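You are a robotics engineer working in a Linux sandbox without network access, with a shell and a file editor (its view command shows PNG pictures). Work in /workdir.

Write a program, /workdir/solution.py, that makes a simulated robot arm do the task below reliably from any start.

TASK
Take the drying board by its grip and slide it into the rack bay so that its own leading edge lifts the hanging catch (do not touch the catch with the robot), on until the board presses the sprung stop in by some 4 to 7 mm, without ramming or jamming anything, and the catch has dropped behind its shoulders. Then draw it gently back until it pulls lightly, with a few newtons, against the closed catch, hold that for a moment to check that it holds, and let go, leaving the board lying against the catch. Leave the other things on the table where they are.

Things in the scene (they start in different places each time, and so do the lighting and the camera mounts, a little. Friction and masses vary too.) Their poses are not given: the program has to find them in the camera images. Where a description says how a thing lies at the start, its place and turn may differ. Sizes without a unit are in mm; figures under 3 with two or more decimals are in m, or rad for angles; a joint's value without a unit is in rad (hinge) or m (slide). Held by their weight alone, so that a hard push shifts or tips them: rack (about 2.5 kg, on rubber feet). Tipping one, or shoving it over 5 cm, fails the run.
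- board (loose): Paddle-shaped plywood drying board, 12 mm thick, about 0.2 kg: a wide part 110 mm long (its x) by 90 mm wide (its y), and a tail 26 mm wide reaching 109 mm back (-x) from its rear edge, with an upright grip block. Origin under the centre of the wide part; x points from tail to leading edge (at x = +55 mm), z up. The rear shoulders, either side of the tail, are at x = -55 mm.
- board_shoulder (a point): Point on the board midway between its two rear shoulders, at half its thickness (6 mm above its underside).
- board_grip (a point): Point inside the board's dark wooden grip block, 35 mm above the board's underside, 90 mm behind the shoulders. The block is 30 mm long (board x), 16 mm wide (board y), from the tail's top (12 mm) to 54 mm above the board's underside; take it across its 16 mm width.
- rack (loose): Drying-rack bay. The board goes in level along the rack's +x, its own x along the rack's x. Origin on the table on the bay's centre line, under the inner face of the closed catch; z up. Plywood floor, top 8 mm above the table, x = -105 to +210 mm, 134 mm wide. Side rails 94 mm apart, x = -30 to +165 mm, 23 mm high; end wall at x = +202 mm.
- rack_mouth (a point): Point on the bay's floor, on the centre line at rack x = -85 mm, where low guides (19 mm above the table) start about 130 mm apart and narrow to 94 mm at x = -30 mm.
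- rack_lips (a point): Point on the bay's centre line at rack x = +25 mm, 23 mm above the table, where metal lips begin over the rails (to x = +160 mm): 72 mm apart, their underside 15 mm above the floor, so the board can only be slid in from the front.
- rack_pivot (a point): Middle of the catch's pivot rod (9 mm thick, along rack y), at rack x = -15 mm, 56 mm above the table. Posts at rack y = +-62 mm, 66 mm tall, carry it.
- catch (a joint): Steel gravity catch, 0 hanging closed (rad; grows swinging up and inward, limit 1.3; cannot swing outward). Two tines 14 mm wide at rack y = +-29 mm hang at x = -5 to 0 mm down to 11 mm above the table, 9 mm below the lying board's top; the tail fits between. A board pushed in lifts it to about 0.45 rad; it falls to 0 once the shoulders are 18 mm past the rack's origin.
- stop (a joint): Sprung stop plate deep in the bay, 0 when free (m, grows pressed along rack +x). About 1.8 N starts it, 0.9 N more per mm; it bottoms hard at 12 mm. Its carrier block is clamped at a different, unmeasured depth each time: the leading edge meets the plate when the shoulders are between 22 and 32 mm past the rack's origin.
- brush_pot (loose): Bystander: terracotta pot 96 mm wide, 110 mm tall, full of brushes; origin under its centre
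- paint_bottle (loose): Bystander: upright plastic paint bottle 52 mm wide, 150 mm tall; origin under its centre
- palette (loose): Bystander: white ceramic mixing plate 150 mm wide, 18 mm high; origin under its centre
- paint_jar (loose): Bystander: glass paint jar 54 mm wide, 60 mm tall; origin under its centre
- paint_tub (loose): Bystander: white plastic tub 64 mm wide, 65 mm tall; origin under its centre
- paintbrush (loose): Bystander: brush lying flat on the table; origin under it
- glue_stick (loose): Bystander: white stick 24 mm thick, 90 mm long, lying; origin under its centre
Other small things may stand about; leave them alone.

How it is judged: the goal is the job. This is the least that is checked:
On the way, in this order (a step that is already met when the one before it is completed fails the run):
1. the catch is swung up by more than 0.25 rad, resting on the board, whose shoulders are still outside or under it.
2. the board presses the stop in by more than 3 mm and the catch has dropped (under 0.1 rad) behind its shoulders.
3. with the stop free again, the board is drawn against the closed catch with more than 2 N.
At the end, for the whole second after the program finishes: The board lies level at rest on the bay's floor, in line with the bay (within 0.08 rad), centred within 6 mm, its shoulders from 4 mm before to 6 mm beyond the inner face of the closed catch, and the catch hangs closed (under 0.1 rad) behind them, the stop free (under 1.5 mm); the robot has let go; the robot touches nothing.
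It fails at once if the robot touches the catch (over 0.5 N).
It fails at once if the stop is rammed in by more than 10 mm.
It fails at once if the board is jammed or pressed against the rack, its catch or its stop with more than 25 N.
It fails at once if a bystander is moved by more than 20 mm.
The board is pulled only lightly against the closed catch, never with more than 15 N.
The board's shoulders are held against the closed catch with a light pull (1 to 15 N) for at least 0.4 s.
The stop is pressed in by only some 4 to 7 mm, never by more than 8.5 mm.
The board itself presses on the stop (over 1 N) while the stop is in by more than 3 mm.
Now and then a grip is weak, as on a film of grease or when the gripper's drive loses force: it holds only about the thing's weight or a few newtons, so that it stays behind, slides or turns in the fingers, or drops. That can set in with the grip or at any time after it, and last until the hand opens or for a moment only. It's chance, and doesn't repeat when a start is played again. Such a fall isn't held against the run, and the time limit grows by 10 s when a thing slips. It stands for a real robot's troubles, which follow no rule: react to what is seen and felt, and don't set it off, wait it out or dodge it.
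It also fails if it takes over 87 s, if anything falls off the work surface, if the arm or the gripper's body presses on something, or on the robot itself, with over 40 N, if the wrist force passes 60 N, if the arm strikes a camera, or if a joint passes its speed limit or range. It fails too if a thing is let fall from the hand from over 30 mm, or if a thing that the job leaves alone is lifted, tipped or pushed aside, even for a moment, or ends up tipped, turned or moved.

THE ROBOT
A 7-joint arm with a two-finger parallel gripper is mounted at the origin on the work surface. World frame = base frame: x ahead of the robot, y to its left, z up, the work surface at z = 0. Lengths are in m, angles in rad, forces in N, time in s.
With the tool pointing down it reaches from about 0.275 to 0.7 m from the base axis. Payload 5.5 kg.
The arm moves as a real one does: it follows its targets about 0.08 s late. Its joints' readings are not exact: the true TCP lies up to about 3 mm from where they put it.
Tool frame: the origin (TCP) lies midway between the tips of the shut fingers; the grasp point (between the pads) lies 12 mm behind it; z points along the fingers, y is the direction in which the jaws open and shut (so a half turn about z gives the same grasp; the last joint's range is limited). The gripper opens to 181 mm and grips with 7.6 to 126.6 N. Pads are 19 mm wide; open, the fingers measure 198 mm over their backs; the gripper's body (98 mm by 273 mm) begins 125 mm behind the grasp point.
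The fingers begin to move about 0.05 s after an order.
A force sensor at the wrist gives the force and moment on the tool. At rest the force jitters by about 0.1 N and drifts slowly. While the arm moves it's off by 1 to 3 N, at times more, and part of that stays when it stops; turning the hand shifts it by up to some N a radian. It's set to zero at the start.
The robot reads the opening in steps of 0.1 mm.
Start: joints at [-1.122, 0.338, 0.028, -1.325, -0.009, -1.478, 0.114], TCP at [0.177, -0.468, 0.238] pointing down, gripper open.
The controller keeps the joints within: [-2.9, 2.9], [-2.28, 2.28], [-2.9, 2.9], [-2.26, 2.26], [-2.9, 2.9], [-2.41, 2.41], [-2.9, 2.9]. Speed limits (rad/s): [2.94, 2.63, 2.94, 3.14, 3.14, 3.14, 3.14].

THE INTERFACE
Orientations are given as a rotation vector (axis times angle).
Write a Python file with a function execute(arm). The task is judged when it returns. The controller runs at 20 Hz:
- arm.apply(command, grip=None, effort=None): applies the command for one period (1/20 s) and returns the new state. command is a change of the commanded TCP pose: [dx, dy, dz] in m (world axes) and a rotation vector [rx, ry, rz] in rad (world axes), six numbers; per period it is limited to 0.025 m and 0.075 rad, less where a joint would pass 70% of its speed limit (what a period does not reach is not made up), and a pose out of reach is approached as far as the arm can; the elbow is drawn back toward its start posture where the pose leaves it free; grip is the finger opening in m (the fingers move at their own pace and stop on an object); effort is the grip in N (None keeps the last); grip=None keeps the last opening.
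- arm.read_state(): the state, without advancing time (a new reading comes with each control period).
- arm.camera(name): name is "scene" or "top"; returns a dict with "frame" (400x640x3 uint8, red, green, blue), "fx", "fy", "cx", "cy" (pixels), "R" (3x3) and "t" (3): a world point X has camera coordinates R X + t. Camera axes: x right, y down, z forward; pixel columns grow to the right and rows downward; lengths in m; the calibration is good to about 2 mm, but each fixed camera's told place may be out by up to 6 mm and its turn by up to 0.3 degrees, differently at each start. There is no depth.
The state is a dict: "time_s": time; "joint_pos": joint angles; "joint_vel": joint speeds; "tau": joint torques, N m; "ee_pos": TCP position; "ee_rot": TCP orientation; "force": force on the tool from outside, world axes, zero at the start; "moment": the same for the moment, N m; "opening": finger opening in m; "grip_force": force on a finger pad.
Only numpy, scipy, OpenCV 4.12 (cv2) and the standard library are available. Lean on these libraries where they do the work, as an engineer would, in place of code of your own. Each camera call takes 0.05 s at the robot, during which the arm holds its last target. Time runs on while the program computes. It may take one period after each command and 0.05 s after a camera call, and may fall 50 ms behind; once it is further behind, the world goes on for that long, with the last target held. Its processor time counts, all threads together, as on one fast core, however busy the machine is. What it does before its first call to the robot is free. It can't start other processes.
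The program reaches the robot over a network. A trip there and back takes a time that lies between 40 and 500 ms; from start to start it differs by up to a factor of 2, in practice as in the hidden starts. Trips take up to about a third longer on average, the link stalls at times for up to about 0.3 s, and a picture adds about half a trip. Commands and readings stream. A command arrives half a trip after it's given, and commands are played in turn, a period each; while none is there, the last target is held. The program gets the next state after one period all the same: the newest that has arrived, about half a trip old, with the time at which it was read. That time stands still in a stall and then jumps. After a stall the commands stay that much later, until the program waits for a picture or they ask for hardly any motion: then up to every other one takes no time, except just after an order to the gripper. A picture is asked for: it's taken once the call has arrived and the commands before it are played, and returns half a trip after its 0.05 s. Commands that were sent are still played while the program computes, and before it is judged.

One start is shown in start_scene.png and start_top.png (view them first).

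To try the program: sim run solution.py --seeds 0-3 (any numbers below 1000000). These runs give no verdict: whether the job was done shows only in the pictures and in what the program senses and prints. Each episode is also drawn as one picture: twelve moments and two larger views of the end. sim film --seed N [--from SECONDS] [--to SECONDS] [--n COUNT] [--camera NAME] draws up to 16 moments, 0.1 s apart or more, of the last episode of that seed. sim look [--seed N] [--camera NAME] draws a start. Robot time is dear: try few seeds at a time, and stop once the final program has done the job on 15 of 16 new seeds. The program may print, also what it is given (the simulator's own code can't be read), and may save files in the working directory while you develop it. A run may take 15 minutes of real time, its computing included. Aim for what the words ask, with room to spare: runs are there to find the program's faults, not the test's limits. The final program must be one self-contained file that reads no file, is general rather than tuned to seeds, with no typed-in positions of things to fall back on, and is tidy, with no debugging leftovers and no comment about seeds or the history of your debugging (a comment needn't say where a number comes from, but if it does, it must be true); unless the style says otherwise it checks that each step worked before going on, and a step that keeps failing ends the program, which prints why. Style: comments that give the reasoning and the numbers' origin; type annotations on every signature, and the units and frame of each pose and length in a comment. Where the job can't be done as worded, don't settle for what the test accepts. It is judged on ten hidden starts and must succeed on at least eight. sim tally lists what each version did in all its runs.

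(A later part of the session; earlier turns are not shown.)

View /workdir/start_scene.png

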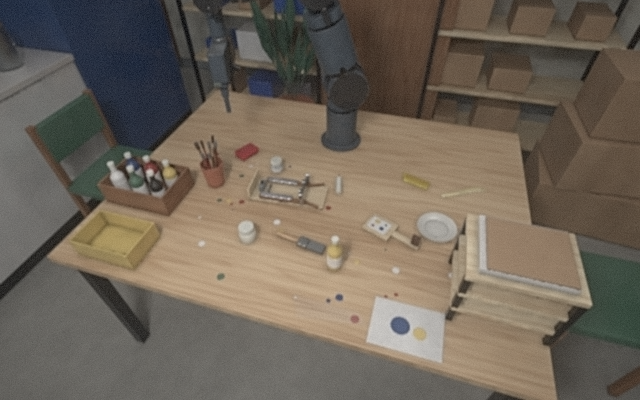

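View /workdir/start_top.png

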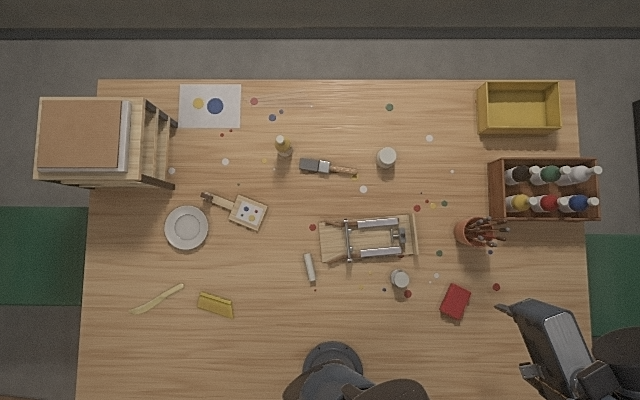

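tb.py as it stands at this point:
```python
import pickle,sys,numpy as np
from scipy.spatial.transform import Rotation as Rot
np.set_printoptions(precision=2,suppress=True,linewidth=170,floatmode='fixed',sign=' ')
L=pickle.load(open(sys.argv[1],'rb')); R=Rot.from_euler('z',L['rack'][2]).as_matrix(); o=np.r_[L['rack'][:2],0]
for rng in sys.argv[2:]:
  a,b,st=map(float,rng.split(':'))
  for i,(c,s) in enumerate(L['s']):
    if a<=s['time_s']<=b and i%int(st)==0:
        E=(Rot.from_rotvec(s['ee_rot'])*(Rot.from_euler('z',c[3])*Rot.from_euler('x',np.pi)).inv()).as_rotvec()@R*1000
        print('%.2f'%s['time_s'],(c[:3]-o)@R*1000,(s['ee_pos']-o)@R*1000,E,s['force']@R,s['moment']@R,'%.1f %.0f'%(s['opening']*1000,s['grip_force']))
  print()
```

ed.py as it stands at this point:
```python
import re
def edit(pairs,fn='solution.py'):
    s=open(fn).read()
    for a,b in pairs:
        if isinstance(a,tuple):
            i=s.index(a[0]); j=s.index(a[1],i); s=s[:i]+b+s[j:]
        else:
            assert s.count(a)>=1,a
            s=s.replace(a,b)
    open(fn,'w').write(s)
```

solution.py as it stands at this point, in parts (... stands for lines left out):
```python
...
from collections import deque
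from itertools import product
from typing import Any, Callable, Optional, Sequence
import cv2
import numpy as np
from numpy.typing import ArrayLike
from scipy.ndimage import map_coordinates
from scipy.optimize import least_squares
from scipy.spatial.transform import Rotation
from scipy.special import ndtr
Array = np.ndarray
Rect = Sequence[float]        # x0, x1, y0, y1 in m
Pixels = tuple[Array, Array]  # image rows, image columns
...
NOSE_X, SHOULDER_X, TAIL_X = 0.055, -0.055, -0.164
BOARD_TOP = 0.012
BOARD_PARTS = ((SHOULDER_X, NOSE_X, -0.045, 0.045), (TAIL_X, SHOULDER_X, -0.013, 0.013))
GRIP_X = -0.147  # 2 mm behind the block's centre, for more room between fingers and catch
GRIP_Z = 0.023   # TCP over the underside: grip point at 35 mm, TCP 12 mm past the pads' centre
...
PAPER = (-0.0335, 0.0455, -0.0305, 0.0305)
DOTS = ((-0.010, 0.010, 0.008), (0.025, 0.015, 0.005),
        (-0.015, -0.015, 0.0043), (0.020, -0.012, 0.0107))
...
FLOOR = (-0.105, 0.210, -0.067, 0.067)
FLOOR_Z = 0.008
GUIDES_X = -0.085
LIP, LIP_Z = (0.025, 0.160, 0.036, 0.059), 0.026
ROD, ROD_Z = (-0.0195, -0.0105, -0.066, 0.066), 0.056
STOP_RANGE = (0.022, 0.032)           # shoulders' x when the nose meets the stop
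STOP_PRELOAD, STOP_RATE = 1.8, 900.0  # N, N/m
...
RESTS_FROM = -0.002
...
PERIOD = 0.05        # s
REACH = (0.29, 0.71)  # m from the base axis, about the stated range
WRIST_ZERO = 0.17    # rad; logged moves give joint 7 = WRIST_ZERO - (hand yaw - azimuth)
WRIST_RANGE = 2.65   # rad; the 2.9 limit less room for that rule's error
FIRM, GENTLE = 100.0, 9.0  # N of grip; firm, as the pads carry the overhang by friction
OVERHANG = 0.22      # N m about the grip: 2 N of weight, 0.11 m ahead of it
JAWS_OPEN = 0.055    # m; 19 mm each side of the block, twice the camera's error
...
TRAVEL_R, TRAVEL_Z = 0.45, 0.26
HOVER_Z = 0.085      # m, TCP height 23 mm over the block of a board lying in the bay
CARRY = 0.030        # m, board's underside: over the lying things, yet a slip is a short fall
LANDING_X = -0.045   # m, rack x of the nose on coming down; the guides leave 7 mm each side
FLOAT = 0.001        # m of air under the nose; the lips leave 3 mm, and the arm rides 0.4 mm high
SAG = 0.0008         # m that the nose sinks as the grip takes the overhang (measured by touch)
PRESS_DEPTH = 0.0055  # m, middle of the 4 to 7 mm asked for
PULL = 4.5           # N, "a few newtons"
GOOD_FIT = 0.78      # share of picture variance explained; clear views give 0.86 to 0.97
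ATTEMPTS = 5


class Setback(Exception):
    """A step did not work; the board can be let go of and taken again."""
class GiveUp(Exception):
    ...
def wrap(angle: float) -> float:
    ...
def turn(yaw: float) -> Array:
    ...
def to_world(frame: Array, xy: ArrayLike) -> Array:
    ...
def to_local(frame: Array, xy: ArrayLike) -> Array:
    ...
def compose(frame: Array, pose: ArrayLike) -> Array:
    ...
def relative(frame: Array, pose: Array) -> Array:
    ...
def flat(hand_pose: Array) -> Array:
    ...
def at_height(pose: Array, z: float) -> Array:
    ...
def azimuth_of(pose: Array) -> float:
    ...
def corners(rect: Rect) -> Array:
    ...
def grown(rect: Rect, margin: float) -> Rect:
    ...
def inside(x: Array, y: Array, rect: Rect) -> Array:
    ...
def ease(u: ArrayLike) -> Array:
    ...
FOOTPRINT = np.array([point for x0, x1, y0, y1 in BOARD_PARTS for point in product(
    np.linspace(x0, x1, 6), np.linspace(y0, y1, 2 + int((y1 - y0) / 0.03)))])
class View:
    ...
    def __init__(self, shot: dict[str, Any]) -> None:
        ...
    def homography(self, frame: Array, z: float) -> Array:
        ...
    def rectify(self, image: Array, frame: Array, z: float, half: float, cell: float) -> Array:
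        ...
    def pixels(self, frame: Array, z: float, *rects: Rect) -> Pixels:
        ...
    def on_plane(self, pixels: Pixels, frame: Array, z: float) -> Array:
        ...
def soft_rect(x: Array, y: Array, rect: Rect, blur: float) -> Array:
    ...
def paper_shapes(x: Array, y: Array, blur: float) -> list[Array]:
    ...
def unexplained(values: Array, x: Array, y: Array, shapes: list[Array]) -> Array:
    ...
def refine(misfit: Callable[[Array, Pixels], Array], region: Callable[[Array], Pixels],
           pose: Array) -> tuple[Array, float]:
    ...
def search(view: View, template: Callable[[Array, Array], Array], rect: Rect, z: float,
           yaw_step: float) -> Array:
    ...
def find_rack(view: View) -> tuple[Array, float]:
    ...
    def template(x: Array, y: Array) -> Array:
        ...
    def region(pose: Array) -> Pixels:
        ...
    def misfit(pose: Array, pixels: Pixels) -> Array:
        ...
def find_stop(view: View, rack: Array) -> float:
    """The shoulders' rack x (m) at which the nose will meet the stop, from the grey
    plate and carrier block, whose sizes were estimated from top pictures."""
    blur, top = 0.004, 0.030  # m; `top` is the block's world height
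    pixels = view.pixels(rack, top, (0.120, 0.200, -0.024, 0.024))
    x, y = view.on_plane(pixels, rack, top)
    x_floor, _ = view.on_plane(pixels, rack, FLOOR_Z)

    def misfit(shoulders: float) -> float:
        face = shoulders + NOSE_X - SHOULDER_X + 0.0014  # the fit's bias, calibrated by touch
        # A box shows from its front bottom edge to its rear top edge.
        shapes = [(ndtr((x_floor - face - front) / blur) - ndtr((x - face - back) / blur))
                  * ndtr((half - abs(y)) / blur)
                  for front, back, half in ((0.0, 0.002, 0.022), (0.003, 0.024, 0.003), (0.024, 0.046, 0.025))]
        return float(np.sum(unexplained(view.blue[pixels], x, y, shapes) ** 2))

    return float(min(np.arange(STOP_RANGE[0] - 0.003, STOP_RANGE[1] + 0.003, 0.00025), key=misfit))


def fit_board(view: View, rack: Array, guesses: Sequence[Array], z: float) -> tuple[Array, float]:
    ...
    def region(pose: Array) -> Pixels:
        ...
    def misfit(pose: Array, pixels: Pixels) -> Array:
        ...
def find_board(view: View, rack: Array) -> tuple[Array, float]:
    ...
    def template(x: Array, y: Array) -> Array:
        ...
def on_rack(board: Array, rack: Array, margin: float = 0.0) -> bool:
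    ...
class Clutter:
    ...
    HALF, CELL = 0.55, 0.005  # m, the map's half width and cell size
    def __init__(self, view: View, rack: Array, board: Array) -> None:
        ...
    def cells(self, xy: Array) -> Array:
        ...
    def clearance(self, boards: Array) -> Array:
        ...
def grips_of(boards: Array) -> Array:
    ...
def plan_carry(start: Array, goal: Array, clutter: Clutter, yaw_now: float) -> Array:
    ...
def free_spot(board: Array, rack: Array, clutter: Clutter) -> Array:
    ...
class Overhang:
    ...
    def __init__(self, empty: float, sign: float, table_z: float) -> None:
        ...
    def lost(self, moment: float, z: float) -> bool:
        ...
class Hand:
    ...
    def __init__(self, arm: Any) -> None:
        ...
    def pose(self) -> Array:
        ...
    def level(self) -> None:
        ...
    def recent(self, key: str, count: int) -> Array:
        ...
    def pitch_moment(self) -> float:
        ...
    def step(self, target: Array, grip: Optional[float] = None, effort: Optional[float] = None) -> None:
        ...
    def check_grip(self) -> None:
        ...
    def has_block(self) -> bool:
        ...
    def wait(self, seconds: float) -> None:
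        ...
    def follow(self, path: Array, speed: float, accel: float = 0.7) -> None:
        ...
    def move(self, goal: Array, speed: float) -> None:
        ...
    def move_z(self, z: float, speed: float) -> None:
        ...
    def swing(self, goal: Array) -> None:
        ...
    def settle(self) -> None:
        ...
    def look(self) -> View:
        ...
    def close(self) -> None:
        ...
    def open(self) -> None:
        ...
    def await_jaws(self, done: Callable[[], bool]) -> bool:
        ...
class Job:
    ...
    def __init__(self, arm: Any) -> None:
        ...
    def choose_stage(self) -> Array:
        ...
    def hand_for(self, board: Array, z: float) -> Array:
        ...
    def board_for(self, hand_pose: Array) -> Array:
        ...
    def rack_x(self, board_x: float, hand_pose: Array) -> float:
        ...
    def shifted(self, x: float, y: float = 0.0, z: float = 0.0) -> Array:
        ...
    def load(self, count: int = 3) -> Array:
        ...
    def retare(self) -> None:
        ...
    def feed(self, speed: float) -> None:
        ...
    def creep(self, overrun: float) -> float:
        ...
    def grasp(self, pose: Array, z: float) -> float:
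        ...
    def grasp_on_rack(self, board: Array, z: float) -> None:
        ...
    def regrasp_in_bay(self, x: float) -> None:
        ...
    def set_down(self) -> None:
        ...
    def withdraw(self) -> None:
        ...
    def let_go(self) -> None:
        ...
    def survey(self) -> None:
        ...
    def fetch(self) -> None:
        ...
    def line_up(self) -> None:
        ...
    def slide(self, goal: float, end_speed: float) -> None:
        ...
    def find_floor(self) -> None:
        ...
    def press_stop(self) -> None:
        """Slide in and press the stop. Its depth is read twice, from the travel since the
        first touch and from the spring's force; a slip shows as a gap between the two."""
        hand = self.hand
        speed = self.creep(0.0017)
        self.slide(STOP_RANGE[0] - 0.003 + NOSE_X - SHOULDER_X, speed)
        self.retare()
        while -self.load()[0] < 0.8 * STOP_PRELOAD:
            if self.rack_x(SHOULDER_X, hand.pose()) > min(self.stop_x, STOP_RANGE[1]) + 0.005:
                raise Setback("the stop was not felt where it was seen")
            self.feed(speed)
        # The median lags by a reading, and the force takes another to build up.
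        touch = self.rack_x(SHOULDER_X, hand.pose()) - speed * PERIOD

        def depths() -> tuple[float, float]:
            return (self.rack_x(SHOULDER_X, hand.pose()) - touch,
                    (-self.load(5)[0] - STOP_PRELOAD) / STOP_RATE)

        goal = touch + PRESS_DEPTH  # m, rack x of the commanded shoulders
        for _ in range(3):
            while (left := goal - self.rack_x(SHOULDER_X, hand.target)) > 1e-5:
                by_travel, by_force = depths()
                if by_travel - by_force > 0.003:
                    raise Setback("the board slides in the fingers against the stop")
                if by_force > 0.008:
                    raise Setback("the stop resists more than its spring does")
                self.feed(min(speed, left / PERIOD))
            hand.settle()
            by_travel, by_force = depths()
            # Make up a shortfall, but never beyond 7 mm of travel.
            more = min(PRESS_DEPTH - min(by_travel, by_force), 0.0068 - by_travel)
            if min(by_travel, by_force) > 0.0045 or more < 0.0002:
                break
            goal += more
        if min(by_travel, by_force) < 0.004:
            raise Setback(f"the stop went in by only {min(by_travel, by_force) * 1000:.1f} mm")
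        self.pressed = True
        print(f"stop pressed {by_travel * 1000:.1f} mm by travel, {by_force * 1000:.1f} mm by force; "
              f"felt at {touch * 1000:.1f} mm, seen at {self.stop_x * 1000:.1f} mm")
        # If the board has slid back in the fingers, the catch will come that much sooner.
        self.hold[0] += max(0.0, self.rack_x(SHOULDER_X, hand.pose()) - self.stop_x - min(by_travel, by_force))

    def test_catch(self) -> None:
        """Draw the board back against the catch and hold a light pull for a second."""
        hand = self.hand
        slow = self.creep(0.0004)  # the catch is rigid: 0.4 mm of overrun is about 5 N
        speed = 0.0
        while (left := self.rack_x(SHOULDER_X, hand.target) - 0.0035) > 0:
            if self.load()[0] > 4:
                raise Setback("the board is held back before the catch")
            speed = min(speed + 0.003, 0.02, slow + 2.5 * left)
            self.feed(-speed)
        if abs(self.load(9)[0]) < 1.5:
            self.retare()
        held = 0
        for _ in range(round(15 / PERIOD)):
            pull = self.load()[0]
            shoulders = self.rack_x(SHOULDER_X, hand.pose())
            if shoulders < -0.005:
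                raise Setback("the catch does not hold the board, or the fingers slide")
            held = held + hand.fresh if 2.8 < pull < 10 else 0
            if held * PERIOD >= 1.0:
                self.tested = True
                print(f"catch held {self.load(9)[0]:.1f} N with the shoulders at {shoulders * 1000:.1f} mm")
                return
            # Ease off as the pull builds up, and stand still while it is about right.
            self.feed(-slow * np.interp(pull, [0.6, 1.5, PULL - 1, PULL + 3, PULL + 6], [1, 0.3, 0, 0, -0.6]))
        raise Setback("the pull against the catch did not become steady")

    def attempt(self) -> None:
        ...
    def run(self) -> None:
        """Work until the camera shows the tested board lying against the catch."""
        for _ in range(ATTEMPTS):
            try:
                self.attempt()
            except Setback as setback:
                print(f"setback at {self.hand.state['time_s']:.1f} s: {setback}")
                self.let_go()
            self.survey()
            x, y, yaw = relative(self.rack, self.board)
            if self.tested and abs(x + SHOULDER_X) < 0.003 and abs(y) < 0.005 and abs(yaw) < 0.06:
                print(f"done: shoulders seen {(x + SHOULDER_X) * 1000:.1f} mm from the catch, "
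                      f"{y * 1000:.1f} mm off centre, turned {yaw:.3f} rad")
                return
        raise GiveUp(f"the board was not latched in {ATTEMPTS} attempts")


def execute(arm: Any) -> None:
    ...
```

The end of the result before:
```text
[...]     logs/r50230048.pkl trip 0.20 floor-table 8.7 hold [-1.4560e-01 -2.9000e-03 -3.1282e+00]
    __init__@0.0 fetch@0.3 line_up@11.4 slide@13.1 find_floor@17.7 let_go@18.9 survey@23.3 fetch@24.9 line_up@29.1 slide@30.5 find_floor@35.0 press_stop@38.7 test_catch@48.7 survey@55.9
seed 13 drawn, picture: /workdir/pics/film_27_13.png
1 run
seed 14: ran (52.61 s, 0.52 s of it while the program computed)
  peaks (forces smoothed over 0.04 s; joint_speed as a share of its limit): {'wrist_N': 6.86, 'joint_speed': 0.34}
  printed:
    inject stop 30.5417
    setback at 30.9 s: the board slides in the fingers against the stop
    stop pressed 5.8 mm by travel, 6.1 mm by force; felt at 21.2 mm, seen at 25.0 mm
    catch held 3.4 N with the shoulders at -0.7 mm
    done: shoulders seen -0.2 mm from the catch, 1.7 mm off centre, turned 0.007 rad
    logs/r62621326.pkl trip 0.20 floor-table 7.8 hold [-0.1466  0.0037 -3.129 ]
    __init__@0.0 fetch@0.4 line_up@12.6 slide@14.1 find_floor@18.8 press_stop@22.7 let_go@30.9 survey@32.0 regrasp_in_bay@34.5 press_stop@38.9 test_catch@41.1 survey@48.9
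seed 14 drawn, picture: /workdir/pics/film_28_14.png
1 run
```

```bash
cd /workdir; cat > t6.py <<'E'
from solution import *
import pickle,glob
np.set_printoptions(precision=1,suppress=True,linewidth=170)
T={'59211391':27.2,'49871870':25.1,'48051228':29.2,'61722043':30.5,'62680710':22.7,'47620278':28.4,'58391900':27.1,'47820766':22.3,'63031507':21.5,'58401466':26.6,'61351061':27.9,'61051642':28.8,'50230048':28.1,'62621326':21.5}
D=[]
for k,t in T.items():
    L=pickle.load(open('logs/r%s.pkl'%k,'rb')); r=L['rack']; v=View(L['pic'][0][1]); D.append((v,r,t))
    i=[i for n,i in L['mark'] if n=='press_stop'][-1]; j=[i for n,i in L['mark'] if n=='test_catch'][-1]
    F=np.array([s['force'] for c,s in L['s']]); F[:,:2]=F[:,:2]@turn(r[2]); C=np.array([np.r_[to_local(r,c[:2]),c[2]] for c,s in L['s']])*1e3
    i0=[i for n,i in L['mark'] if n=='find_floor'][-1]; b=np.median(F[i0-9:i0],0); seg=F[i+25:j]-b
    print(k,r[:2]*1e3,'err %.1f'%(find_stop(v,r)*1e3-t),'side',np.array([seg[:,1].min(),seg[:,1].max()]),'up',np.array([seg[:,2].min(),seg[:,2].max()]),'give',(C[j]-C[i+1])[1:])
def knob(v,r,z):
    px=v.pixels(r,z,(.150,.195,-.016,.016)); x,y=v.on_plane(px,r,z); 
    def m(c):
        d=ndtr((.006-np.hypot(x-c,y))/.0022); w=np.exp(-((x-c)**2+y**2)/2/.007**2); val=v.luma[px]
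        dm=d-np.average(d,weights=w); vm=val-np.average(val,weights=w)
        return np.sum(w*dm*vm)/np.sqrt(np.sum(w*dm*dm)*np.sum(w*vm*vm))
    return min(np.arange(.160,.186,.00025),key=m)
for z in (.03,.036,.042,.048):
    e=np.array([knob(v,r,z)*1e3-t for v,r,t in D]); print(z,e.mean(),e.std(),e-np.median(e))
E
python3 t6.py; python3 tb.py logs/r62621326.pkl 29.5:30.7:2 38.6:41.2:2
```

```text
59211391 [ 592.2 -139.2] err -0.7 side [-0.7  0.6] up [-1.   0.9] give [-0.  0.]
49871870 [ 498.7 -187. ] err 0.7 side [-0.5  0.8] up [-0.7  1.5] give [-0.  0.]
48051228 [ 480.6 -122.9] err 0.1 side [-0.5  0.6] up [-1.   1.4] give [-0.  0.]
61722043 [ 617.3 -204.3] err 2.0 side [-0.8  0.4] up [-0.9  0.6] give [-0.  0.]
62680710 [626.9 -71. ] err -0.4 side [-0.5  0.6] up [-0.8  1.2] give [-0.  0.]
47620278 [476.2 -27.8] err -0.1 side [-0.9  0.4] up [-0.9  1.1] give [-0.  0.]
58391900 [ 583.9 -190. ] err 2.4 side [-0.4  0.7] up [-0.7  1.4] give [0. 0.]
47820766 [478.3 -76.7] err 2.2 side [-1.4  0.6] up [-0.9  0.9] give [-0.  0.]
63031507 [ 630.3 -150.8] err 1.0 side [0.2 0.7] up [0.4 1.1] give [0.1 0. ]
58401466 [ 584.1 -146.6] err -0.8 side [-1.   0.8] up [-0.9  2.8] give [ 0.1 -0.7]
61351061 [ 613.5 -106.1] err 2.9 side [-1.2  0.4] up [-0.8  1.3] give [0. 0.]
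61051642 [ 610.5 -164.3] err 0.7 side [-0.6  0.3] up [-1.9  1.2] give [ 0. -0.]
50230048 [502.4  -4.9] err -0.1 side [-0.5  0.6] up [-0.7  1.3] give [-0.  0.]
62621326 [ 626.3 -132.7] err 3.5 side [-0.1  0.4] up [0.4 1. ] give [-0.  0.]
0.03 148.52500000000003 3.7558406896079055 [ 8.4  4.8  2.7 -0.6 -0.1 -0.   1.   0.   2.3  4.  -3.8 -8.  -0.5 -1.4]
0.036 148.27500000000003 3.5932849077927957 [ 7.6  3.9  2.1 -1.2 -0.2 -0.2  0.2 -0.3  1.7  3.4 -3.7 10.2 -0.3 -1.8]
0.042 146.6857142857143 3.514278455277063 [ 6.8  2.9  1.6 -1.5 -0.5  0.1 -0.6 -0.6  1.2  2.9 -3.7 10.2 -0.1 -2.3]
0.048 145.025 3.355046838080556 [ 6.3  2.2  1.1 -2.  -0.7  0.1 -1.3 -0.8  0.8  2.2 -3.4  9.5 -0.1 -2.8]
29.58 [-61.97   3.74  32.90] [-63.66   3.30  33.35] [ 0.04  1.00 -0.42] [-0.04  0.51 -2.02] [-0.04  0.16 -0.02] 15.6 100
29.70 [-60.92   3.74  32.90] [-61.86   3.24  33.35] [ 0.06  1.00 -0.32] [-0.49  0.22 -1.87] [-0.00  0.13 -0.01] 15.6 100
29.80 [-60.16   3.74  32.90] [-61.10   3.20  33.34] [ 0.04  1.00 -0.17] [-0.51  0.19 -1.84] [-0.01  0.18 -0.01] 15.6 100
29.89 [-59.58   3.74  32.90] [-60.38   3.17  33.35] [ 0.05  0.99 -0.06] [-0.26  0.07 -1.71] [ 0.01  0.16 -0.01] 15.6 100
29.99 [-59.01   3.74  32.90] [-59.62   3.15  33.36] [ 0.07  1.00 -0.22] [-0.51  0.37 -1.88] [ 0.00  0.16 -0.01] 15.6 100
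30.08 [-58.44   3.74  32.90] [-59.06   3.12  33.35] [ 0.07  1.01 -0.32] [-0.50  0.11 -1.74] [ 0.00  0.16 -0.00] 15.6 100
30.19 [-57.88   3.74  32.90] [-58.40   4.02  33.87] [ 1.65  1.08 -0.55] [-0.23  0.23 -1.37] [ 0.02  0.15 -0.01] 15.6 100
30.29 [-57.31   3.74  32.90] [-57.90   4.55  34.18] [ 2.60  1.21 -0.91] [-2.31 -0.23 -1.82] [-0.09  0.77 -0.11] 15.6 100
30.40 [-56.74   3.74  32.90] [-57.32   4.25  34.29] [ 1.92  1.16 -0.57] [-2.83  0.19 -1.64] [ 0.05  0.95 -0.03] 15.6 100
30.49 [-56.18   3.74  32.90] [-56.77   4.28  34.37] [ 1.96  1.16 -0.71] [-3.46  0.13 -1.69] [ 0.05  1.09 -0.03] 15.6 100
30.59 [-55.61   3.74  32.90] [-56.18   4.16  34.06] [ 1.44  1.19 -0.70] [-3.82  0.88 -1.00] [ 0.15  1.15  0.03] 15.6 100
30.69 [-55.04   3.74  32.90] [-55.58   3.95  33.61] [ 0.71  1.22 -0.76] [-4.60  1.08 -0.89] [ 0.20  1.26  0.06] 15.6 100

38.67 [-77.00   3.74  32.20] [-76.69   3.97  32.23] [ 0.98  0.97  0.50] [ 0.03 -0.22 -1.35] [-0.12  0.16 -0.08] 15.4 100
38.77 [-77.00   3.74  32.20] [-76.70   3.97  32.22] [ 0.97  0.98  0.28] [-0.14 -0.01 -1.71] [-0.11  0.17 -0.07] 15.4 100
38.88 [-77.00   3.74  32.20] [-76.71   3.97  32.22] [ 0.97  0.97  0.17] [-0.24  0.13 -1.65] [-0.10  0.17 -0.06] 15.4 100
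38.98 [-76.40   3.74  32.20] [-76.64   3.46  32.22] [-0.14  0.84  0.17] [ 0.05  0.18 -1.70] [-0.02  0.18 -0.00] 15.4 100
39.08 [-75.04   3.74  32.20] [-76.63   3.26  32.23] [-0.58  0.78  0.19] [ 0.00  0.25 -1.65] [-0.01  0.18  0.00] 15.4 100
39.17 [-73.85   3.74  32.20] [-76.60   3.07  32.22] [-0.99  0.74  0.18] [ 0.05  0.35 -1.64] [-0.00  0.19  0.01] 15.4 100
39.27 [-72.99   3.74  32.20] [-76.18   2.96  32.23] [-1.23  0.72  1.25] [-0.43  0.28 -1.61] [-0.01  0.22 -0.00] 15.4 100
39.38 [-72.37   3.74  32.20] [-74.65   2.96  32.30] [-1.23  0.71  1.18] [-0.10  0.35 -2.23] [-0.03  0.20 -0.00] 15.4 100
39.48 [-71.80   3.74  32.20] [-72.98   3.77  32.79] [ 0.21  0.81  0.17] [-0.47  0.25 -1.59] [-0.02  0.17 -0.02] 15.4 100
39.58 [-71.24   3.74  32.20] [-71.85   3.88  32.87] [ 0.44  0.84 -0.36] [-0.20  0.43 -1.84] [-0.02  0.18 -0.02] 15.4 100
39.68 [-70.67   3.74  32.20] [-71.00   3.89  32.89] [ 0.50  0.85 -0.55] [-0.44  0.61 -1.60] [-0.02  0.19 -0.02] 15.4 100
39.78 [-70.10   3.74  32.20] [-70.33   3.96  32.93] [ 0.65  0.90 -0.64] [-1.83  0.35 -1.52] [-0.02  0.62 -0.04] 15.4 100
39.88 [-69.54   3.74  32.20] [-69.86   4.03  32.98] [ 0.80  0.94 -0.52] [-2.85  0.16 -1.68] [-0.03  0.81 -0.06] 15.4 100
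39.98 [-68.97   3.74  32.20] [-69.38   4.06  33.00] [ 0.87  0.95 -0.41] [-2.99  0.22 -1.43] [-0.04  0.92 -0.08] 15.4 100
40.08 [-68.40   3.74  32.20] [-68.74   3.82  33.04] [ 0.34  0.91 -0.20] [-3.63  0.30 -1.42] [ 0.04  1.10 -0.02] 15.4 100
40.18 [-67.84   3.74  32.20] [-68.17   3.87  33.08] [ 0.46  0.93 -0.24] [-4.19  0.46 -1.48] [ 0.06  1.23 -0.04] 15.4 100
40.27 [-67.27   3.74  32.20] [-67.64   3.88  33.09] [ 0.52  0.96 -0.30] [-4.70  0.45 -1.24] [ 0.06  1.36 -0.04] 15.4 100
40.38 [-66.70   3.74  32.20] [-67.02   3.91  33.12] [ 0.60  0.97 -0.33] [-5.06  0.36 -1.43] [ 0.06  1.53 -0.05] 15.4 100
40.48 [-66.14   3.74  32.20] [-66.46   3.94  33.15] [ 0.68  0.99 -0.34] [-5.67  0.47 -1.22] [ 0.06  1.66 -0.06] 15.4 100
40.58 [-65.57   3.74  32.20] [-65.96   3.97  33.17] [ 0.77  1.02 -0.35] [-6.31  0.36 -1.09] [ 0.05  1.77 -0.07] 15.4 100
40.67 [-65.00   3.74  32.20] [-65.44   4.01  33.19] [ 0.86  1.04 -0.35] [-6.42  0.44 -1.02] [ 0.05  1.91 -0.08] 15.4 100
40.78 [-64.92   3.74  32.20] [-64.88   4.04  33.23] [ 0.95  1.05 -0.36] [-6.91  0.40 -1.28] [ 0.03  2.04 -0.08] 15.4 100
40.88 [-64.92   3.74  32.20] [-64.63   4.06  33.25] [ 1.01  1.06 -0.45] [-7.32  0.66 -0.89] [ 0.04  2.11 -0.09] 15.4 100
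40.98 [-64.92   3.74  32.20] [-64.63   4.06  33.24] [ 1.00  1.08 -0.45] [-7.24  0.57 -1.06] [ 0.04  2.10 -0.10] 15.4 100
41.08 [-65.07   3.74  32.20] [-64.62   4.06  33.24] [ 0.99  1.06 -0.44] [-7.26  0.64 -0.81] [ 0.05  2.10 -0.07] 15.4 100
41.18 [-65.82   3.74  32.20] [-64.63   4.05  33.23] [ 0.98  1.07 -0.46] [-7.22  0.64 -1.27] [ 0.04  2.10 -0.10] 15.4 100
```

```bash
cd /workdir; cat > e5.py <<'E'
from ed import edit
edit([
("+ 0.0014  # the fit's bias","+ 0.0022  # the fit's mean bias"),
('''plate and carrier block, whose sizes were estimated from top pictures."""''','''plate and carrier block, whose sizes were estimated from top pictures. It is good
    to about 3 mm, enough to tell when the board has slid in the fingers."""'''),
('''        self.hold[0] += max(0.0, self.rack_x(SHOULDER_X, hand.pose()) - self.stop_x - min(by_travel, by_force))
''','''        self.hold[0] += max(touch - self.stop_x, 0.0) + max(by_travel - by_force, 0.0)
'''),
("if shoulders < -0.005:","if shoulders < -0.0055:"),
('''            if self.tested and abs(x + SHOULDER_X) < 0.003 and abs(y) < 0.005 and abs(yaw) < 0.06:
''','''            # The bounds (m, rad) allow for the camera, whose fits scatter by about 1 mm.
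            if self.tested and -0.004 < x + SHOULDER_X < 0.003 and abs(y) < 0.005 and abs(yaw) < 0.06:
'''),
("PULL = 4.5           # N, \"a few newtons\"","PULL = 3.5           # N at which the draw stops; the link's delay adds 1 to 2 N"),
("[0.6, 1.5, PULL - 1, PULL + 3, PULL + 6]","[0.6, 1.5, PULL, PULL + 4, PULL + 7]"),
])
E
python3 e5.py; cat solution.py; awk 'length>120' solution.py
```

```text
"""Slide the drying board into the rack, latch it behind the catch and test the latch.

The top camera finds the board (by the painted paper on it) and the rack (by its
metal lips). Its absolute error of several millimetres is tolerable for the grasp
only, so the board is looked at again in the hand, next to the rack, where that
error cancels. Height, stop and catch are then found by touch. When a check fails
the board is let go of safely, looked for again and taken up from where it lies.

Units are m, rad, N and s throughout. Frames:
  world  robot base, z up, table at z = 0
  rack   origin under the closed catch's inner face, x into the bay
  board  origin under the centre of the wide part, x towards the leading edge
A "flat pose" is [x, y, yaw] and a "hand pose" is the TCP's [x, y, z, yaw] with the
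fingers pointing down; both are in the world frame unless a comment says otherwise.
"""
from collections import deque
from itertools import product
from typing import Any, Callable, Optional, Sequence

import cv2
import numpy as np
from numpy.typing import ArrayLike
from scipy.ndimage import map_coordinates
from scipy.optimize import least_squares
from scipy.spatial.transform import Rotation
from scipy.special import ndtr

Array = np.ndarray
Rect = Sequence[float]        # x0, x1, y0, y1 in m
Pixels = tuple[Array, Array]  # image rows, image columns

# Board, in m in the board frame, from the task description.
NOSE_X, SHOULDER_X, TAIL_X = 0.055, -0.055, -0.164
BOARD_TOP = 0.012
BOARD_PARTS = ((SHOULDER_X, NOSE_X, -0.045, 0.045), (TAIL_X, SHOULDER_X, -0.013, 0.013))
GRIP_X = -0.147  # 2 mm behind the block's centre, for more room between fingers and catch
GRIP_Z = 0.023   # TCP over the underside: grip point at 35 mm, TCP 12 mm past the pads' centre
# The paper and its blue, red, green and yellow dots (x, y, radius), fitted to top pictures.
PAPER = (-0.0335, 0.0455, -0.0305, 0.0305)
DOTS = ((-0.010, 0.010, 0.008), (0.025, 0.015, 0.005),
        (-0.015, -0.015, 0.0043), (0.020, -0.012, 0.0107))

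# Rack, in m in the rack frame, from the task description; the lips' outer edge and
# top were estimated from top pictures.
FLOOR = (-0.105, 0.210, -0.067, 0.067)
FLOOR_Z = 0.008
GUIDES_X = -0.085
LIP, LIP_Z = (0.025, 0.160, 0.036, 0.059), 0.026
ROD, ROD_Z = (-0.0195, -0.0105, -0.066, 0.066), 0.056
STOP_RANGE = (0.022, 0.032)           # shoulders' x when the nose meets the stop
STOP_PRELOAD, STOP_RATE = 1.8, 900.0  # N, N/m
# The board's centre of mass is 93 mm behind its nose (from the parts' volumes), so it
# lies flat on the floor from nose x = -12 mm on; 10 mm are added as a margin.
RESTS_FROM = -0.002

# Robot.
PERIOD = 0.05        # s
REACH = (0.29, 0.71)  # m from the base axis, about the stated range
WRIST_ZERO = 0.17    # rad; logged moves give joint 7 = WRIST_ZERO - (hand yaw - azimuth)
WRIST_RANGE = 2.65   # rad; the 2.9 limit less room for that rule's error
FIRM, GENTLE = 100.0, 9.0  # N of grip; firm, as the pads carry the overhang by friction
OVERHANG = 0.22      # N m about the grip: 2 N of weight, 0.11 m ahead of it
JAWS_OPEN = 0.055    # m; 19 mm each side of the block, twice the camera's error

# Choices.
# Long swings go at this TCP radius and height (m): over the brushes, yet with the elbow
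# well bent, which at that height it is only out to about 0.6 m.
TRAVEL_R, TRAVEL_Z = 0.45, 0.26
HOVER_Z = 0.085      # m, TCP height 23 mm over the block of a board lying in the bay
CARRY = 0.030        # m, board's underside: over the lying things, yet a slip is a short fall
LANDING_X = -0.045   # m, rack x of the nose on coming down; the guides leave 7 mm each side
FLOAT = 0.001        # m of air under the nose; the lips leave 3 mm, and the arm rides 0.4 mm high
SAG = 0.0008         # m that the nose sinks as the grip takes the overhang (measured by touch)
PRESS_DEPTH = 0.0055  # m, middle of the 4 to 7 mm asked for
PULL = 3.5           # N at which the draw stops; the link's delay adds 1 to 2 N
GOOD_FIT = 0.78      # share of picture variance explained; clear views give 0.86 to 0.97
ATTEMPTS = 5


class Setback(Exception):
    """A step did not work; the board can be let go of and taken again."""


class GiveUp(Exception):
    """The job cannot go on."""


# ---------------------------------------------------------------- plane geometry

def wrap(angle: float) -> float:
    """The same angle within +-pi."""
    return (angle + np.pi) % (2 * np.pi) - np.pi


def turn(yaw: float) -> Array:
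    """Matrix of a turn about z in the plane."""
    return np.array([[np.cos(yaw), -np.sin(yaw)], [np.sin(yaw), np.cos(yaw)]])


def to_world(frame: Array, xy: ArrayLike) -> Array:
    """Points (m) given in the flat pose `frame`, in that pose's parent frame."""
    return np.asarray(xy) @ turn(frame[2]).T + frame[:2]


def to_local(frame: Array, xy: ArrayLike) -> Array:
    """Inverse of to_world."""
    return (np.asarray(xy) - frame[:2]) @ turn(frame[2])


def compose(frame: Array, pose: ArrayLike) -> Array:
    """Flat `pose` given in `frame`, in that frame's parent."""
    return np.append(to_world(frame, pose[:2]), frame[2] + pose[2])


def relative(frame: Array, pose: Array) -> Array:
    """Flat `pose` as seen from `frame`."""
    return np.append(to_local(frame, pose[:2]), wrap(pose[2] - frame[2]))


def flat(hand_pose: Array) -> Array:
    """Flat pose of a hand pose."""
    return hand_pose[[0, 1, 3]]


def at_height(pose: Array, z: float) -> Array:
    """Hand pose of a flat pose with the TCP at world z (m)."""
    return np.insert(pose, 2, z)


def azimuth_of(pose: Array) -> float:
    """Direction (rad) of a world pose from the robot's base."""
    return float(np.arctan2(pose[1], pose[0]))


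def corners(rect: Rect) -> Array:
    """The corners of a rectangle (m), in order."""
    x0, x1, y0, y1 = rect
    return np.array([[x0, y0], [x1, y0], [x1, y1], [x0, y1]])


def grown(rect: Rect, margin: float) -> Rect:
    """A rectangle widened by `margin` (m) on every side."""
    return np.add(rect, [-margin, margin, -margin, margin])


def inside(x: Array, y: Array, rect: Rect) -> Array:
    """Which of the points (m, the rectangle's frame) lie in the rectangle."""
    return (x > rect[0]) & (x < rect[1]) & (y > rect[2]) & (y < rect[3])


def ease(u: ArrayLike) -> Array:
    """A smooth step from 0 to 1 as u goes from 0 to 1."""
    return np.sin(np.pi / 2 * np.clip(u, 0, 1)) ** 2


# Points about 20 mm apart that cover the board (m, board frame).
FOOTPRINT = np.array([point for x0, x1, y0, y1 in BOARD_PARTS for point in product(
    np.linspace(x0, x1, 6), np.linspace(y0, y1, 2 + int((y1 - y0) / 0.03)))])


# ------------------------------------------------------------------------ vision

class View:
    """A top picture as brightness and two colour channels that shadows hardly change."""

    def __init__(self, shot: dict[str, Any]) -> None:
        intrinsics = np.array([[shot["fx"], 0, shot["cx"]], [0, shot["fy"], shot["cy"]], [0, 0, 1]])
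        self.projection = intrinsics @ np.column_stack([shot["R"], shot["t"]])
        red, green, blue = cv2.split(shot["frame"].astype(np.float32))
        luma = 0.299 * red + 0.587 * green + 0.114 * blue
        # The camera sharpens brightness but blurs colour: soften the halos, and divide
        # colour by a brightness that is blurred about as much as the colour is.
        self.luma = cv2.GaussianBlur(luma, (0, 0), 0.7)
        level = cv2.GaussianBlur(luma, (0, 0), 1.3) + 5
        self.blue = (blue - red) / level  # high on paper and metal, low on wood
        self.green = (2 * green - red - blue) / level

    def homography(self, frame: Array, z: float) -> Array:
        """From (x, y) in m in the flat pose `frame`, at world height z, to pixels."""
        c, s = np.cos(frame[2]), np.sin(frame[2])
        return self.projection @ np.array([[c, -s, frame[0]], [s, c, frame[1]], [0, 0, z], [0, 0, 1]])

    def rectify(self, image: Array, frame: Array, z: float, half: float, cell: float) -> Array:
        """Plan of the square +-half (m) about `frame` at height z; columns x, rows y."""
        grid = np.array([[cell, 0, -half], [0, cell, -half], [0, 0, 1]])
        size = round(2 * half / cell)
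        return cv2.warpPerspective(image, self.homography(frame, z) @ grid, (size, size),
                                   flags=cv2.INTER_LINEAR | cv2.WARP_INVERSE_MAP,
                                   borderMode=cv2.BORDER_REPLICATE)

    def pixels(self, frame: Array, z: float, *rects: Rect) -> Pixels:
        """The pixels that show rectangles (m, in `frame`) at world height z."""
        mask = np.zeros(self.luma.shape, np.uint8)
        for rect in rects:
            outline = cv2.perspectiveTransform(corners(rect)[None], self.homography(frame, z))
            cv2.fillConvexPoly(mask, np.round(outline).astype(np.int32), 1)
        if not mask.any():
            raise GiveUp("the board or the rack is outside the top camera's view")
        return np.nonzero(mask)

    def on_plane(self, pixels: Pixels, frame: Array, z: float) -> Array:
        """x and y (m, in `frame`) where the pixels' rays meet world height z."""
        points = np.column_stack(pixels[::-1]).astype(float)
        return cv2.perspectiveTransform(points[None], np.linalg.inv(self.homography(frame, z)))[0].T


def soft_rect(x: Array, y: Array, rect: Rect, blur: float) -> Array:
    """A rectangle with a Gaussian blur (all in m, one frame)."""
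    return ((ndtr((x - rect[0]) / blur) - ndtr((x - rect[1]) / blur))
            * (ndtr((y - rect[2]) / blur) - ndtr((y - rect[3]) / blur)))


def paper_shapes(x: Array, y: Array, blur: float) -> list[Array]:
    """The blurred paper and its four dots (m, board frame)."""
    dots = [ndtr((radius - np.hypot(x - cx, y - cy)) / blur) for cx, cy, radius in DOTS]
    return [soft_rect(x, y, PAPER, blur), *dots]


def unexplained(values: Array, x: Array, y: Array, shapes: list[Array]) -> Array:
    """What is left of pixel values once each shape has its best colour on a sloping
    background, scaled so that the squares sum to the unexplained share of variance.
    Solving for the colours makes the fits independent of the lighting."""
    basis = np.column_stack([np.ones_like(x), x, y, *shapes])
    rest = values - basis @ np.linalg.lstsq(basis, values, rcond=None)[0]
    return rest / (np.linalg.norm(values - values.mean()) + 1e-9)


def refine(misfit: Callable[[Array, Pixels], Array], region: Callable[[Array], Pixels],
           pose: Array) -> tuple[Array, float]:
    """Best flat pose near `pose` and the share of variance it explains. The second
    round picks the pixels anew around the first round's result."""
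    for _ in range(2):
        result = least_squares(misfit, pose, args=(region(pose),),
                               x_scale=[0.001, 0.001, 0.01], max_nfev=12, xtol=1e-6)
        if np.linalg.norm(result.x[:2] - pose[:2]) > 0.03:
            return pose, 0.0
        pose = result.x
    return pose, 1 - 2 * result.cost


def search(view: View, template: Callable[[Array, Array], Array], rect: Rect, z: float,
           yaw_step: float) -> Array:
    """Rough flat pose of a colour template (m, own frame, within `rect`, at world
    height z), tried at every heading within 0.5 m of the workspace's middle."""
    half, cell = 0.55, 0.005  # m
    patch = template(*np.meshgrid(np.arange(rect[0], rect[1], cell),
                                  np.arange(rect[2], rect[3], cell))).astype(np.float32)
    found = []
    for yaw in np.arange(-np.pi, np.pi, yaw_step):
        frame = np.array([np.mean(REACH), 0, yaw])
        scores = cv2.matchTemplate(view.rectify(view.blue, frame, z, half, cell), patch,
                                   cv2.TM_CCOEFF_NORMED)
        y, x = np.indices(scores.shape) * cell - half  # m, the template's corner in `frame`
        x, y = x - rect[0], y - rect[2]
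        _, score, _, (column, row) = cv2.minMaxLoc(scores, np.uint8(np.hypot(x, y) < 0.5))
        found.append((score, compose(frame, [x[row, column], y[row, column], 0])))
    return max(found, key=lambda hit: hit[0])[1]


def find_rack(view: View) -> tuple[Array, float]:
    """Flat pose of the rack and the fit's quality. Only colour is used, because
    shadows and glints shift the lips' edges in brightness."""
    blur = 0.004  # m, the colour channel's

    def template(x: Array, y: Array) -> Array:
        return soft_rect(x, abs(y), LIP, blur) + 0.6 * soft_rect(x, y, ROD, blur)

    def region(pose: Array) -> Pixels:
        # Strips along both lips, leaving out the stop between them.
        return view.pixels(pose, LIP_Z, (-0.035, 0.172, 0.024, 0.070), (-0.035, 0.172, -0.070, -0.024))

    def misfit(pose: Array, pixels: Pixels) -> Array:
        x, y = view.on_plane(pixels, pose, LIP_Z)
        shapes = [soft_rect(x, y, LIP, blur), soft_rect(x, -y, LIP, blur),
                  soft_rect(*view.on_plane(pixels, pose, ROD_Z), ROD, blur),
                  soft_rect(x, y, (*FLOOR[:2], -0.047, 0.047), blur)]
        return unexplained(view.blue[pixels], x, y, shapes)

    return refine(misfit, region, search(view, template, (-0.05, 0.18, -0.075, 0.075), LIP_Z, 0.08))


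def find_stop(view: View, rack: Array) -> float:
    """The shoulders' rack x (m) at which the nose will meet the stop, from the grey
    plate and carrier block, whose sizes were estimated from top pictures. It is good
    to about 3 mm, enough to tell when the board has slid in the fingers."""
    blur, top = 0.004, 0.030  # m; `top` is the block's world height
    pixels = view.pixels(rack, top, (0.120, 0.200, -0.024, 0.024))
    x, y = view.on_plane(pixels, rack, top)
    x_floor, _ = view.on_plane(pixels, rack, FLOOR_Z)

    def misfit(shoulders: float) -> float:
        face = shoulders + NOSE_X - SHOULDER_X + 0.0022  # the fit's mean bias, calibrated by touch
        # A box shows from its front bottom edge to its rear top edge.
        shapes = [(ndtr((x_floor - face - front) / blur) - ndtr((x - face - back) / blur))
                  * ndtr((half - abs(y)) / blur)
                  for front, back, half in ((0.0, 0.002, 0.022), (0.003, 0.024, 0.003), (0.024, 0.046, 0.025))]
        return float(np.sum(unexplained(view.blue[pixels], x, y, shapes) ** 2))

    return float(min(np.arange(STOP_RANGE[0] - 0.003, STOP_RANGE[1] + 0.003, 0.00025), key=misfit))


def fit_board(view: View, rack: Array, guesses: Sequence[Array], z: float) -> tuple[Array, float]:
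    """Flat pose of the board, whose top is at world height z (m), starting from the
    best of the guessed flat poses; and the fit's quality."""

    def region(pose: Array) -> Pixels:
        # The paper with a rim of plywood, less what lips, rod and tines may hide.
        rows, columns = pixels = view.pixels(pose, z, (-0.046, 0.050, -0.039, 0.039))
        x, y = view.on_plane(pixels, rack, LIP_Z)
        hidden = inside(x, abs(y), (0.018, 0.167, 0.028, 0.067)) | inside(x, abs(y), (-0.020, 0.025, 0.016, 0.067))
        hidden |= inside(*view.on_plane(pixels, rack, ROD_Z), (-0.026, -0.004, -0.07, 0.07))
< truncated lines 312-670 >
...      return np.append(force[:2] @ turn(self.rack[2]), force[2])

    def retare(self) -> None:
        """Zero the force; its offset changes with every larger move."""
        self.tare = self.hand.recent("force", 9)

    def feed(self, speed: float) -> None:
        """One period along the bay at `speed` (m/s), giving way to rails, floor and lips.
        Slow feeds wait out a stall of the link, as they rely on what is felt."""
        if not self.hand.fresh and abs(speed) < 0.008:
            self.hand.wait(PERIOD)
            return
        _, side, up = self.load()
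        if np.hypot(side, up) > 14:
            raise Setback("the board is binding in the bay")
        # The dead bands (N) cover the sensor's error. Contacts measured about 13 N/mm, so
        # 0.15 mm/s per N relieves them in 0.5 s, slowly enough for the link's delay.
        give = [np.clip(0.00015 * (force - np.clip(force, -band, band)), -0.001, 0.001)
                for force, band in ((side, 1.0), (up, 1.5))]
        self.hand.step(self.shifted(*PERIOD * np.array([speed, *give])))

    def creep(self, overrun: float) -> float:
        """The speed (m/s) at which the hand goes `overrun` (m) before it can react."""
        return overrun / (self.hand.trip + 0.1)

    # Taking and leaving the board

    def grasp(self, pose: Array, z: float) -> float:
        """Grip the block with the hand at a flat pose and the TCP at world z (m). Returns
        the empty hand's pitch moment (N m) there."""
        hand = self.hand
        hand.step(hand.target, grip=JAWS_OPEN)
        if hand.target[2] > 2 * HOVER_Z:
            hand.swing(at_height(pose, HOVER_Z))
        else:
            hand.move(at_height(pose, HOVER_Z), 0.25)
        hand.move_z(z, 0.08)
        hand.settle()
        empty = hand.pitch_moment()
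        hand.close()
        return empty

    def grasp_on_rack(self, board: Array, z: float) -> None:
        """Grip the board at a flat pose on the rack, with the TCP at world z (m). The
        hold measured earlier keeps the jaws from forcing it against a rail."""
        self.at_rack = True
        self.hold[0] = GRIP_X
        self.grasp(flat(self.hand_for(board, z)), z)

    def regrasp_in_bay(self, x: float) -> None:
        """Take the board lying in the bay with its origin at rack x (m), and float it."""
        hand = self.hand
        board = compose(self.rack, [x, 0, 0])  # the rails align it better than the camera can
        self.grasp_on_rack(board, self.floor_z - SAG)
        self.floor_z = hand.pose()[2] + SAG
        self.hold[0] = relative(board, flat(hand.pose()))[0]
        # Once past the catch, stand clear of both catch and stop to zero the force.
        shoulders = x + SHOULDER_X
        shift = np.clip(shoulders, 0.005, 0.015) - shoulders if shoulders > -0.004 else 0.0
        hand.move(self.shifted(shift, 0, self.floor_z + FLOAT - hand.target[2]), 0.012)
        hand.settle()
        self.retare()

    def set_down(self) -> None:
        """Lower the board onto a free spot of the table nearby, and let go."""
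        hand = self.hand
        hand.holding, hand.overhang = False, None
        spot = free_spot(self.board_for(hand.target), self.rack, self.clutter)
        hand.move(self.hand_for(spot, hand.target[2]), 0.12)
        # A gentle grip lets a crooked board right itself instead of being pressed down.
        hand.step(hand.target, effort=GENTLE)
        hand.wait(hand.trip + 0.15)
        self.retare()
        # It is let go 6 mm up, as it may have slid down in the fingers. Jaws that have
        # lost it stay up: they may have shut right over the block.
        while (above := hand.target[2] - self.table_z - 0.006) > 0 and hand.has_block() and self.load(1)[2] < 4:
            hand.step(self.shifted(0, 0, -min(0.025, 0.008 + 2 * above) * PERIOD))
        hand.open()

    def withdraw(self) -> None:
        """Draw the board back from the catch, lift it out and leave it on the table."""
        hand = self.hand
        back = min(LANDING_X - self.rack_x(NOSE_X, hand.target), 0.0)
        if back:
            hand.move(self.shifted(back, 0, max(self.floor_z + 0.002 - hand.target[2], 0)), 0.08)
        hand.move_z(self.table_z + CARRY, 0.07)
        self.set_down()

    def let_go(self) -> None:
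        """After a setback, leave the board where it lies flat and unloaded."""
        hand = self.hand
        hand.holding, hand.overhang = False, None
        hand.wait(hand.trip + 0.1)  # for the commands under way, and the readings after them
        if not hand.has_block():
            hand.open()
        elif not self.at_rack:
            self.set_down()
        elif self.rack_x(NOSE_X, hand.target) < RESTS_FROM + 0.012:
            self.withdraw()
        else:
            # Back off the stop or an obstacle, unless that would be into the catch.
            if not self.pressed or self.rack_x(SHOULDER_X, hand.target) > 0.02:
                hand.move(self.shifted(-0.006), 0.02)
            hand.open()

    def survey(self) -> None:
        """Lift the open hand and find the board, from further off if the arm hides it."""
        hand = self.hand
        hand.move_z(max(hand.target[2], HOVER_Z), 0.12)
        if self.at_rack:
            hand.move(self.hand_for(self.stage, HOVER_Z), 0.3)
        self.at_rack = False
        for aside in (0.0, 0.8, 0.6):  # rad to swing towards the start
            if aside:
                azimuth = max(azimuth_of(hand.target) - aside, self.home_azimuth)
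                yaw = hand.target[3] + azimuth - azimuth_of(hand.target)  # the wrist stays as it is
                hand.swing(np.array([TRAVEL_R * np.cos(azimuth), TRAVEL_R * np.sin(azimuth), TRAVEL_Z, yaw]))
            self.board, quality = find_board(hand.look(), self.rack)
            if quality > GOOD_FIT:
                return
        raise GiveUp(f"the board is not to be seen lying face up (fit {quality:.2f})")

    # The steps

    def fetch(self) -> None:
        """Pick the board off the table and carry it to the stage."""
        hand = self.hand
        path = plan_carry(self.board, self.stage, self.clutter, hand.target[3])
        self.hold = relative(self.board, path[0])
        empty = self.grasp(path[0], GRIP_Z)
        self.table_z = hand.pose()[2]
        self.floor_z = self.table_z + FLOOR_Z + SAG
        hand.overhang = Overhang(empty, -np.sign(np.cos(self.hold[2])), self.table_z)
        hand.move_z(self.table_z + CARRY, 0.04)
        # Harder acceleration would look like a loss of the overhang's moment.
        hand.follow(np.insert(path, 2, hand.target[2], axis=1), 0.2, accel=0.2)

    def line_up(self) -> None:
        """See how the board sits in the hand and put it in line with the bay."""
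        hand = self.hand
        hand.settle()
        top = hand.pose()[2] - self.table_z + BOARD_TOP  # m, world z
        guesses = [compose(self.stage, [x, y, 0]) for x, y in product(np.linspace(-0.012, 0.012, 5), repeat=2)]
        seen, quality = fit_board(hand.look(), self.rack, guesses, top)
        error = relative(self.board_for(hand.pose()), seen)
        # The camera's error can enter twice along the board, at the grasp and here.
        if quality < GOOD_FIT or np.any(abs(error) > [0.02, 0.015, 0.05]):
            raise Setback(f"the board is not where the hand should hold it (fit {quality:.2f})")
        self.hold = relative(seen, flat(hand.pose()))
        self.at_rack = True
        hand.move(self.hand_for(self.stage, hand.target[2]), 0.03)
        self.retare()

    def slide(self, goal: float, end_speed: float) -> None:
        """Feed the nose to rack x = `goal` (m), arriving at `end_speed` (m/s). It creeps
        past the front edges of floor and lips, which a crooked board would hit."""
        hand = self.hand
        slow = self.creep(0.0011)  # 1.1 mm into a rigid edge gives about 14 N
        speed = 0.0
        while (nose := self.rack_x(NOSE_X, hand.target)) < goal:
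            if self.load()[0] < -3.5:
                raise Setback(f"the board is blocked with its nose at {nose * 1000:.0f} mm")
            # Speeds taper at 3 /s with the distance left, which the arm follows without overshoot.
            to_edge = min(max(edge - 0.002 - nose, nose - edge - 0.003, 0) for edge in (FLOOR[0], LIP[0]))
            speed = min(speed + 0.004, 0.04, slow + 3 * to_edge, end_speed + 3 * (goal - nose))
            self.feed(speed)

    def find_floor(self) -> None:
        """Touch the floor with the overhanging nose, a soft contact of about 2 N/mm."""
        hand = self.hand
        hand.overhang = None
        slow = self.creep(0.0009)
        speed = 0.0
        while self.load()[2] < 1.3:
            if hand.pose()[2] < self.floor_z - 0.0045:
                raise Setback("the board does not feel the floor")
            above = hand.target[2] - self.floor_z - 0.0025  # m over the highest likely touch
            speed = min(speed + 0.003, 0.02, slow + 2.5 * max(above, 0))
            hand.step(self.shifted(0, 0, -speed * PERIOD * hand.fresh))
        touch_z = hand.pose()[2] + 0.0008  # m, back to where the force began to rise
        if touch_z > self.floor_z + 0.0025:
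            raise Setback("the board hangs nose down")
        self.floor_z = touch_z
        hand.move_z(self.floor_z + FLOAT, 0.02)
        hand.wait(0.3)

    def press_stop(self) -> None:
        """Slide in and press the stop. Its depth is read twice, from the travel since the
        first touch and from the spring's force; a slip shows as a gap between the two."""
        hand = self.hand
        speed = self.creep(0.0017)
        self.slide(STOP_RANGE[0] - 0.003 + NOSE_X - SHOULDER_X, speed)
        self.retare()
        while -self.load()[0] < 0.8 * STOP_PRELOAD:
            if self.rack_x(SHOULDER_X, hand.pose()) > min(self.stop_x, STOP_RANGE[1]) + 0.005:
                raise Setback("the stop was not felt where it was seen")
            self.feed(speed)
        # The median lags by a reading, and the force takes another to build up.
        touch = self.rack_x(SHOULDER_X, hand.pose()) - speed * PERIOD

        def depths() -> tuple[float, float]:
            return (self.rack_x(SHOULDER_X, hand.pose()) - touch,
                    (-self.load(5)[0] - STOP_PRELOAD) / STOP_RATE)

        goal = touch + PRESS_DEPTH  # m, rack x of the commanded shoulders
        for _ in range(3):
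            while (left := goal - self.rack_x(SHOULDER_X, hand.target)) > 1e-5:
                by_travel, by_force = depths()
                if by_travel - by_force > 0.003:
                    raise Setback("the board slides in the fingers against the stop")
                if by_force > 0.008:
                    raise Setback("the stop resists more than its spring does")
                self.feed(min(speed, left / PERIOD))
            hand.settle()
            by_travel, by_force = depths()
            # Make up a shortfall, but never beyond 7 mm of travel.
            more = min(PRESS_DEPTH - min(by_travel, by_force), 0.0068 - by_travel)
            if min(by_travel, by_force) > 0.0045 or more < 0.0002:
                break
            goal += more
        if min(by_travel, by_force) < 0.004:
            raise Setback(f"the stop went in by only {min(by_travel, by_force) * 1000:.1f} mm")
        self.pressed = True
        print(f"stop pressed {by_travel * 1000:.1f} mm by travel, {by_force * 1000:.1f} mm by force; "
              f"felt at {touch * 1000:.1f} mm, seen at {self.stop_x * 1000:.1f} mm")
        # If the board has slid back in the fingers, the catch will come that much sooner.
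        self.hold[0] += max(touch - self.stop_x, 0.0) + max(by_travel - by_force, 0.0)

    def test_catch(self) -> None:
        """Draw the board back against the catch and hold a light pull for a second."""
        hand = self.hand
        slow = self.creep(0.0004)  # the catch is rigid: 0.4 mm of overrun is about 5 N
        speed = 0.0
        while (left := self.rack_x(SHOULDER_X, hand.target) - 0.0035) > 0:
            if self.load()[0] > 4:
                raise Setback("the board is held back before the catch")
            speed = min(speed + 0.003, 0.02, slow + 2.5 * left)
            self.feed(-speed)
        if abs(self.load(9)[0]) < 1.5:
            self.retare()
        held = 0
        for _ in range(round(15 / PERIOD)):
            pull = self.load()[0]
            shoulders = self.rack_x(SHOULDER_X, hand.pose())
            if shoulders < -0.0055:
                raise Setback("the catch does not hold the board, or the fingers slide")
            held = held + hand.fresh if 2.8 < pull < 10 else 0
            if held * PERIOD >= 1.0:
                self.tested = True
                print(f"catch held {self.load(9)[0]:.1f} N with the shoulders at {shoulders * 1000:.1f} mm")
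                return
            # Ease off as the pull builds up, and stand still while it is about right.
            self.feed(-slow * np.interp(pull, [0.6, 1.5, PULL, PULL + 4, PULL + 7], [1, 0.3, 0, 0, -0.6]))
        raise Setback("the pull against the catch did not become steady")

    def attempt(self) -> None:
        """Carry on from wherever the board lies, until it has been let go of."""
        x, y, yaw = relative(self.rack, self.board)
        if x + NOSE_X > RESTS_FROM and abs(y) < 0.01 and abs(yaw) < 0.1:
            self.regrasp_in_bay(x)
        elif on_rack(self.board, self.rack):
            # Half on the floor it lies tilted, and would stay so in the fingers.
            self.grasp_on_rack(self.board, self.table_z + FLOOR_Z / 2)
            self.withdraw()
            return
        else:
            self.fetch()
            self.line_up()
            self.slide(LANDING_X, 0.005)
            self.retare()
            self.find_floor()
        if not self.pressed:
            self.press_stop()
        self.test_catch()
        self.hand.open()

    def run(self) -> None:
        """Work until the camera shows the tested board lying against the catch."""
        for _ in range(ATTEMPTS):
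            try:
                self.attempt()
            except Setback as setback:
                print(f"setback at {self.hand.state['time_s']:.1f} s: {setback}")
                self.let_go()
            self.survey()
            x, y, yaw = relative(self.rack, self.board)
            # The bounds (m, rad) allow for the camera, whose fits scatter by about 1 mm.
            if self.tested and -0.004 < x + SHOULDER_X < 0.003 and abs(y) < 0.005 and abs(yaw) < 0.06:
                print(f"done: shoulders seen {(x + SHOULDER_X) * 1000:.1f} mm from the catch, "
                      f"{y * 1000:.1f} mm off centre, turned {yaw:.3f} rad")
                return
        raise GiveUp(f"the board was not latched in {ATTEMPTS} attempts")


def execute(arm: Any) -> None:
    """Do the job, or say why not."""
    try:
        Job(arm).run()
    except GiveUp as reason:
        print(f"giving up: {reason}")
```

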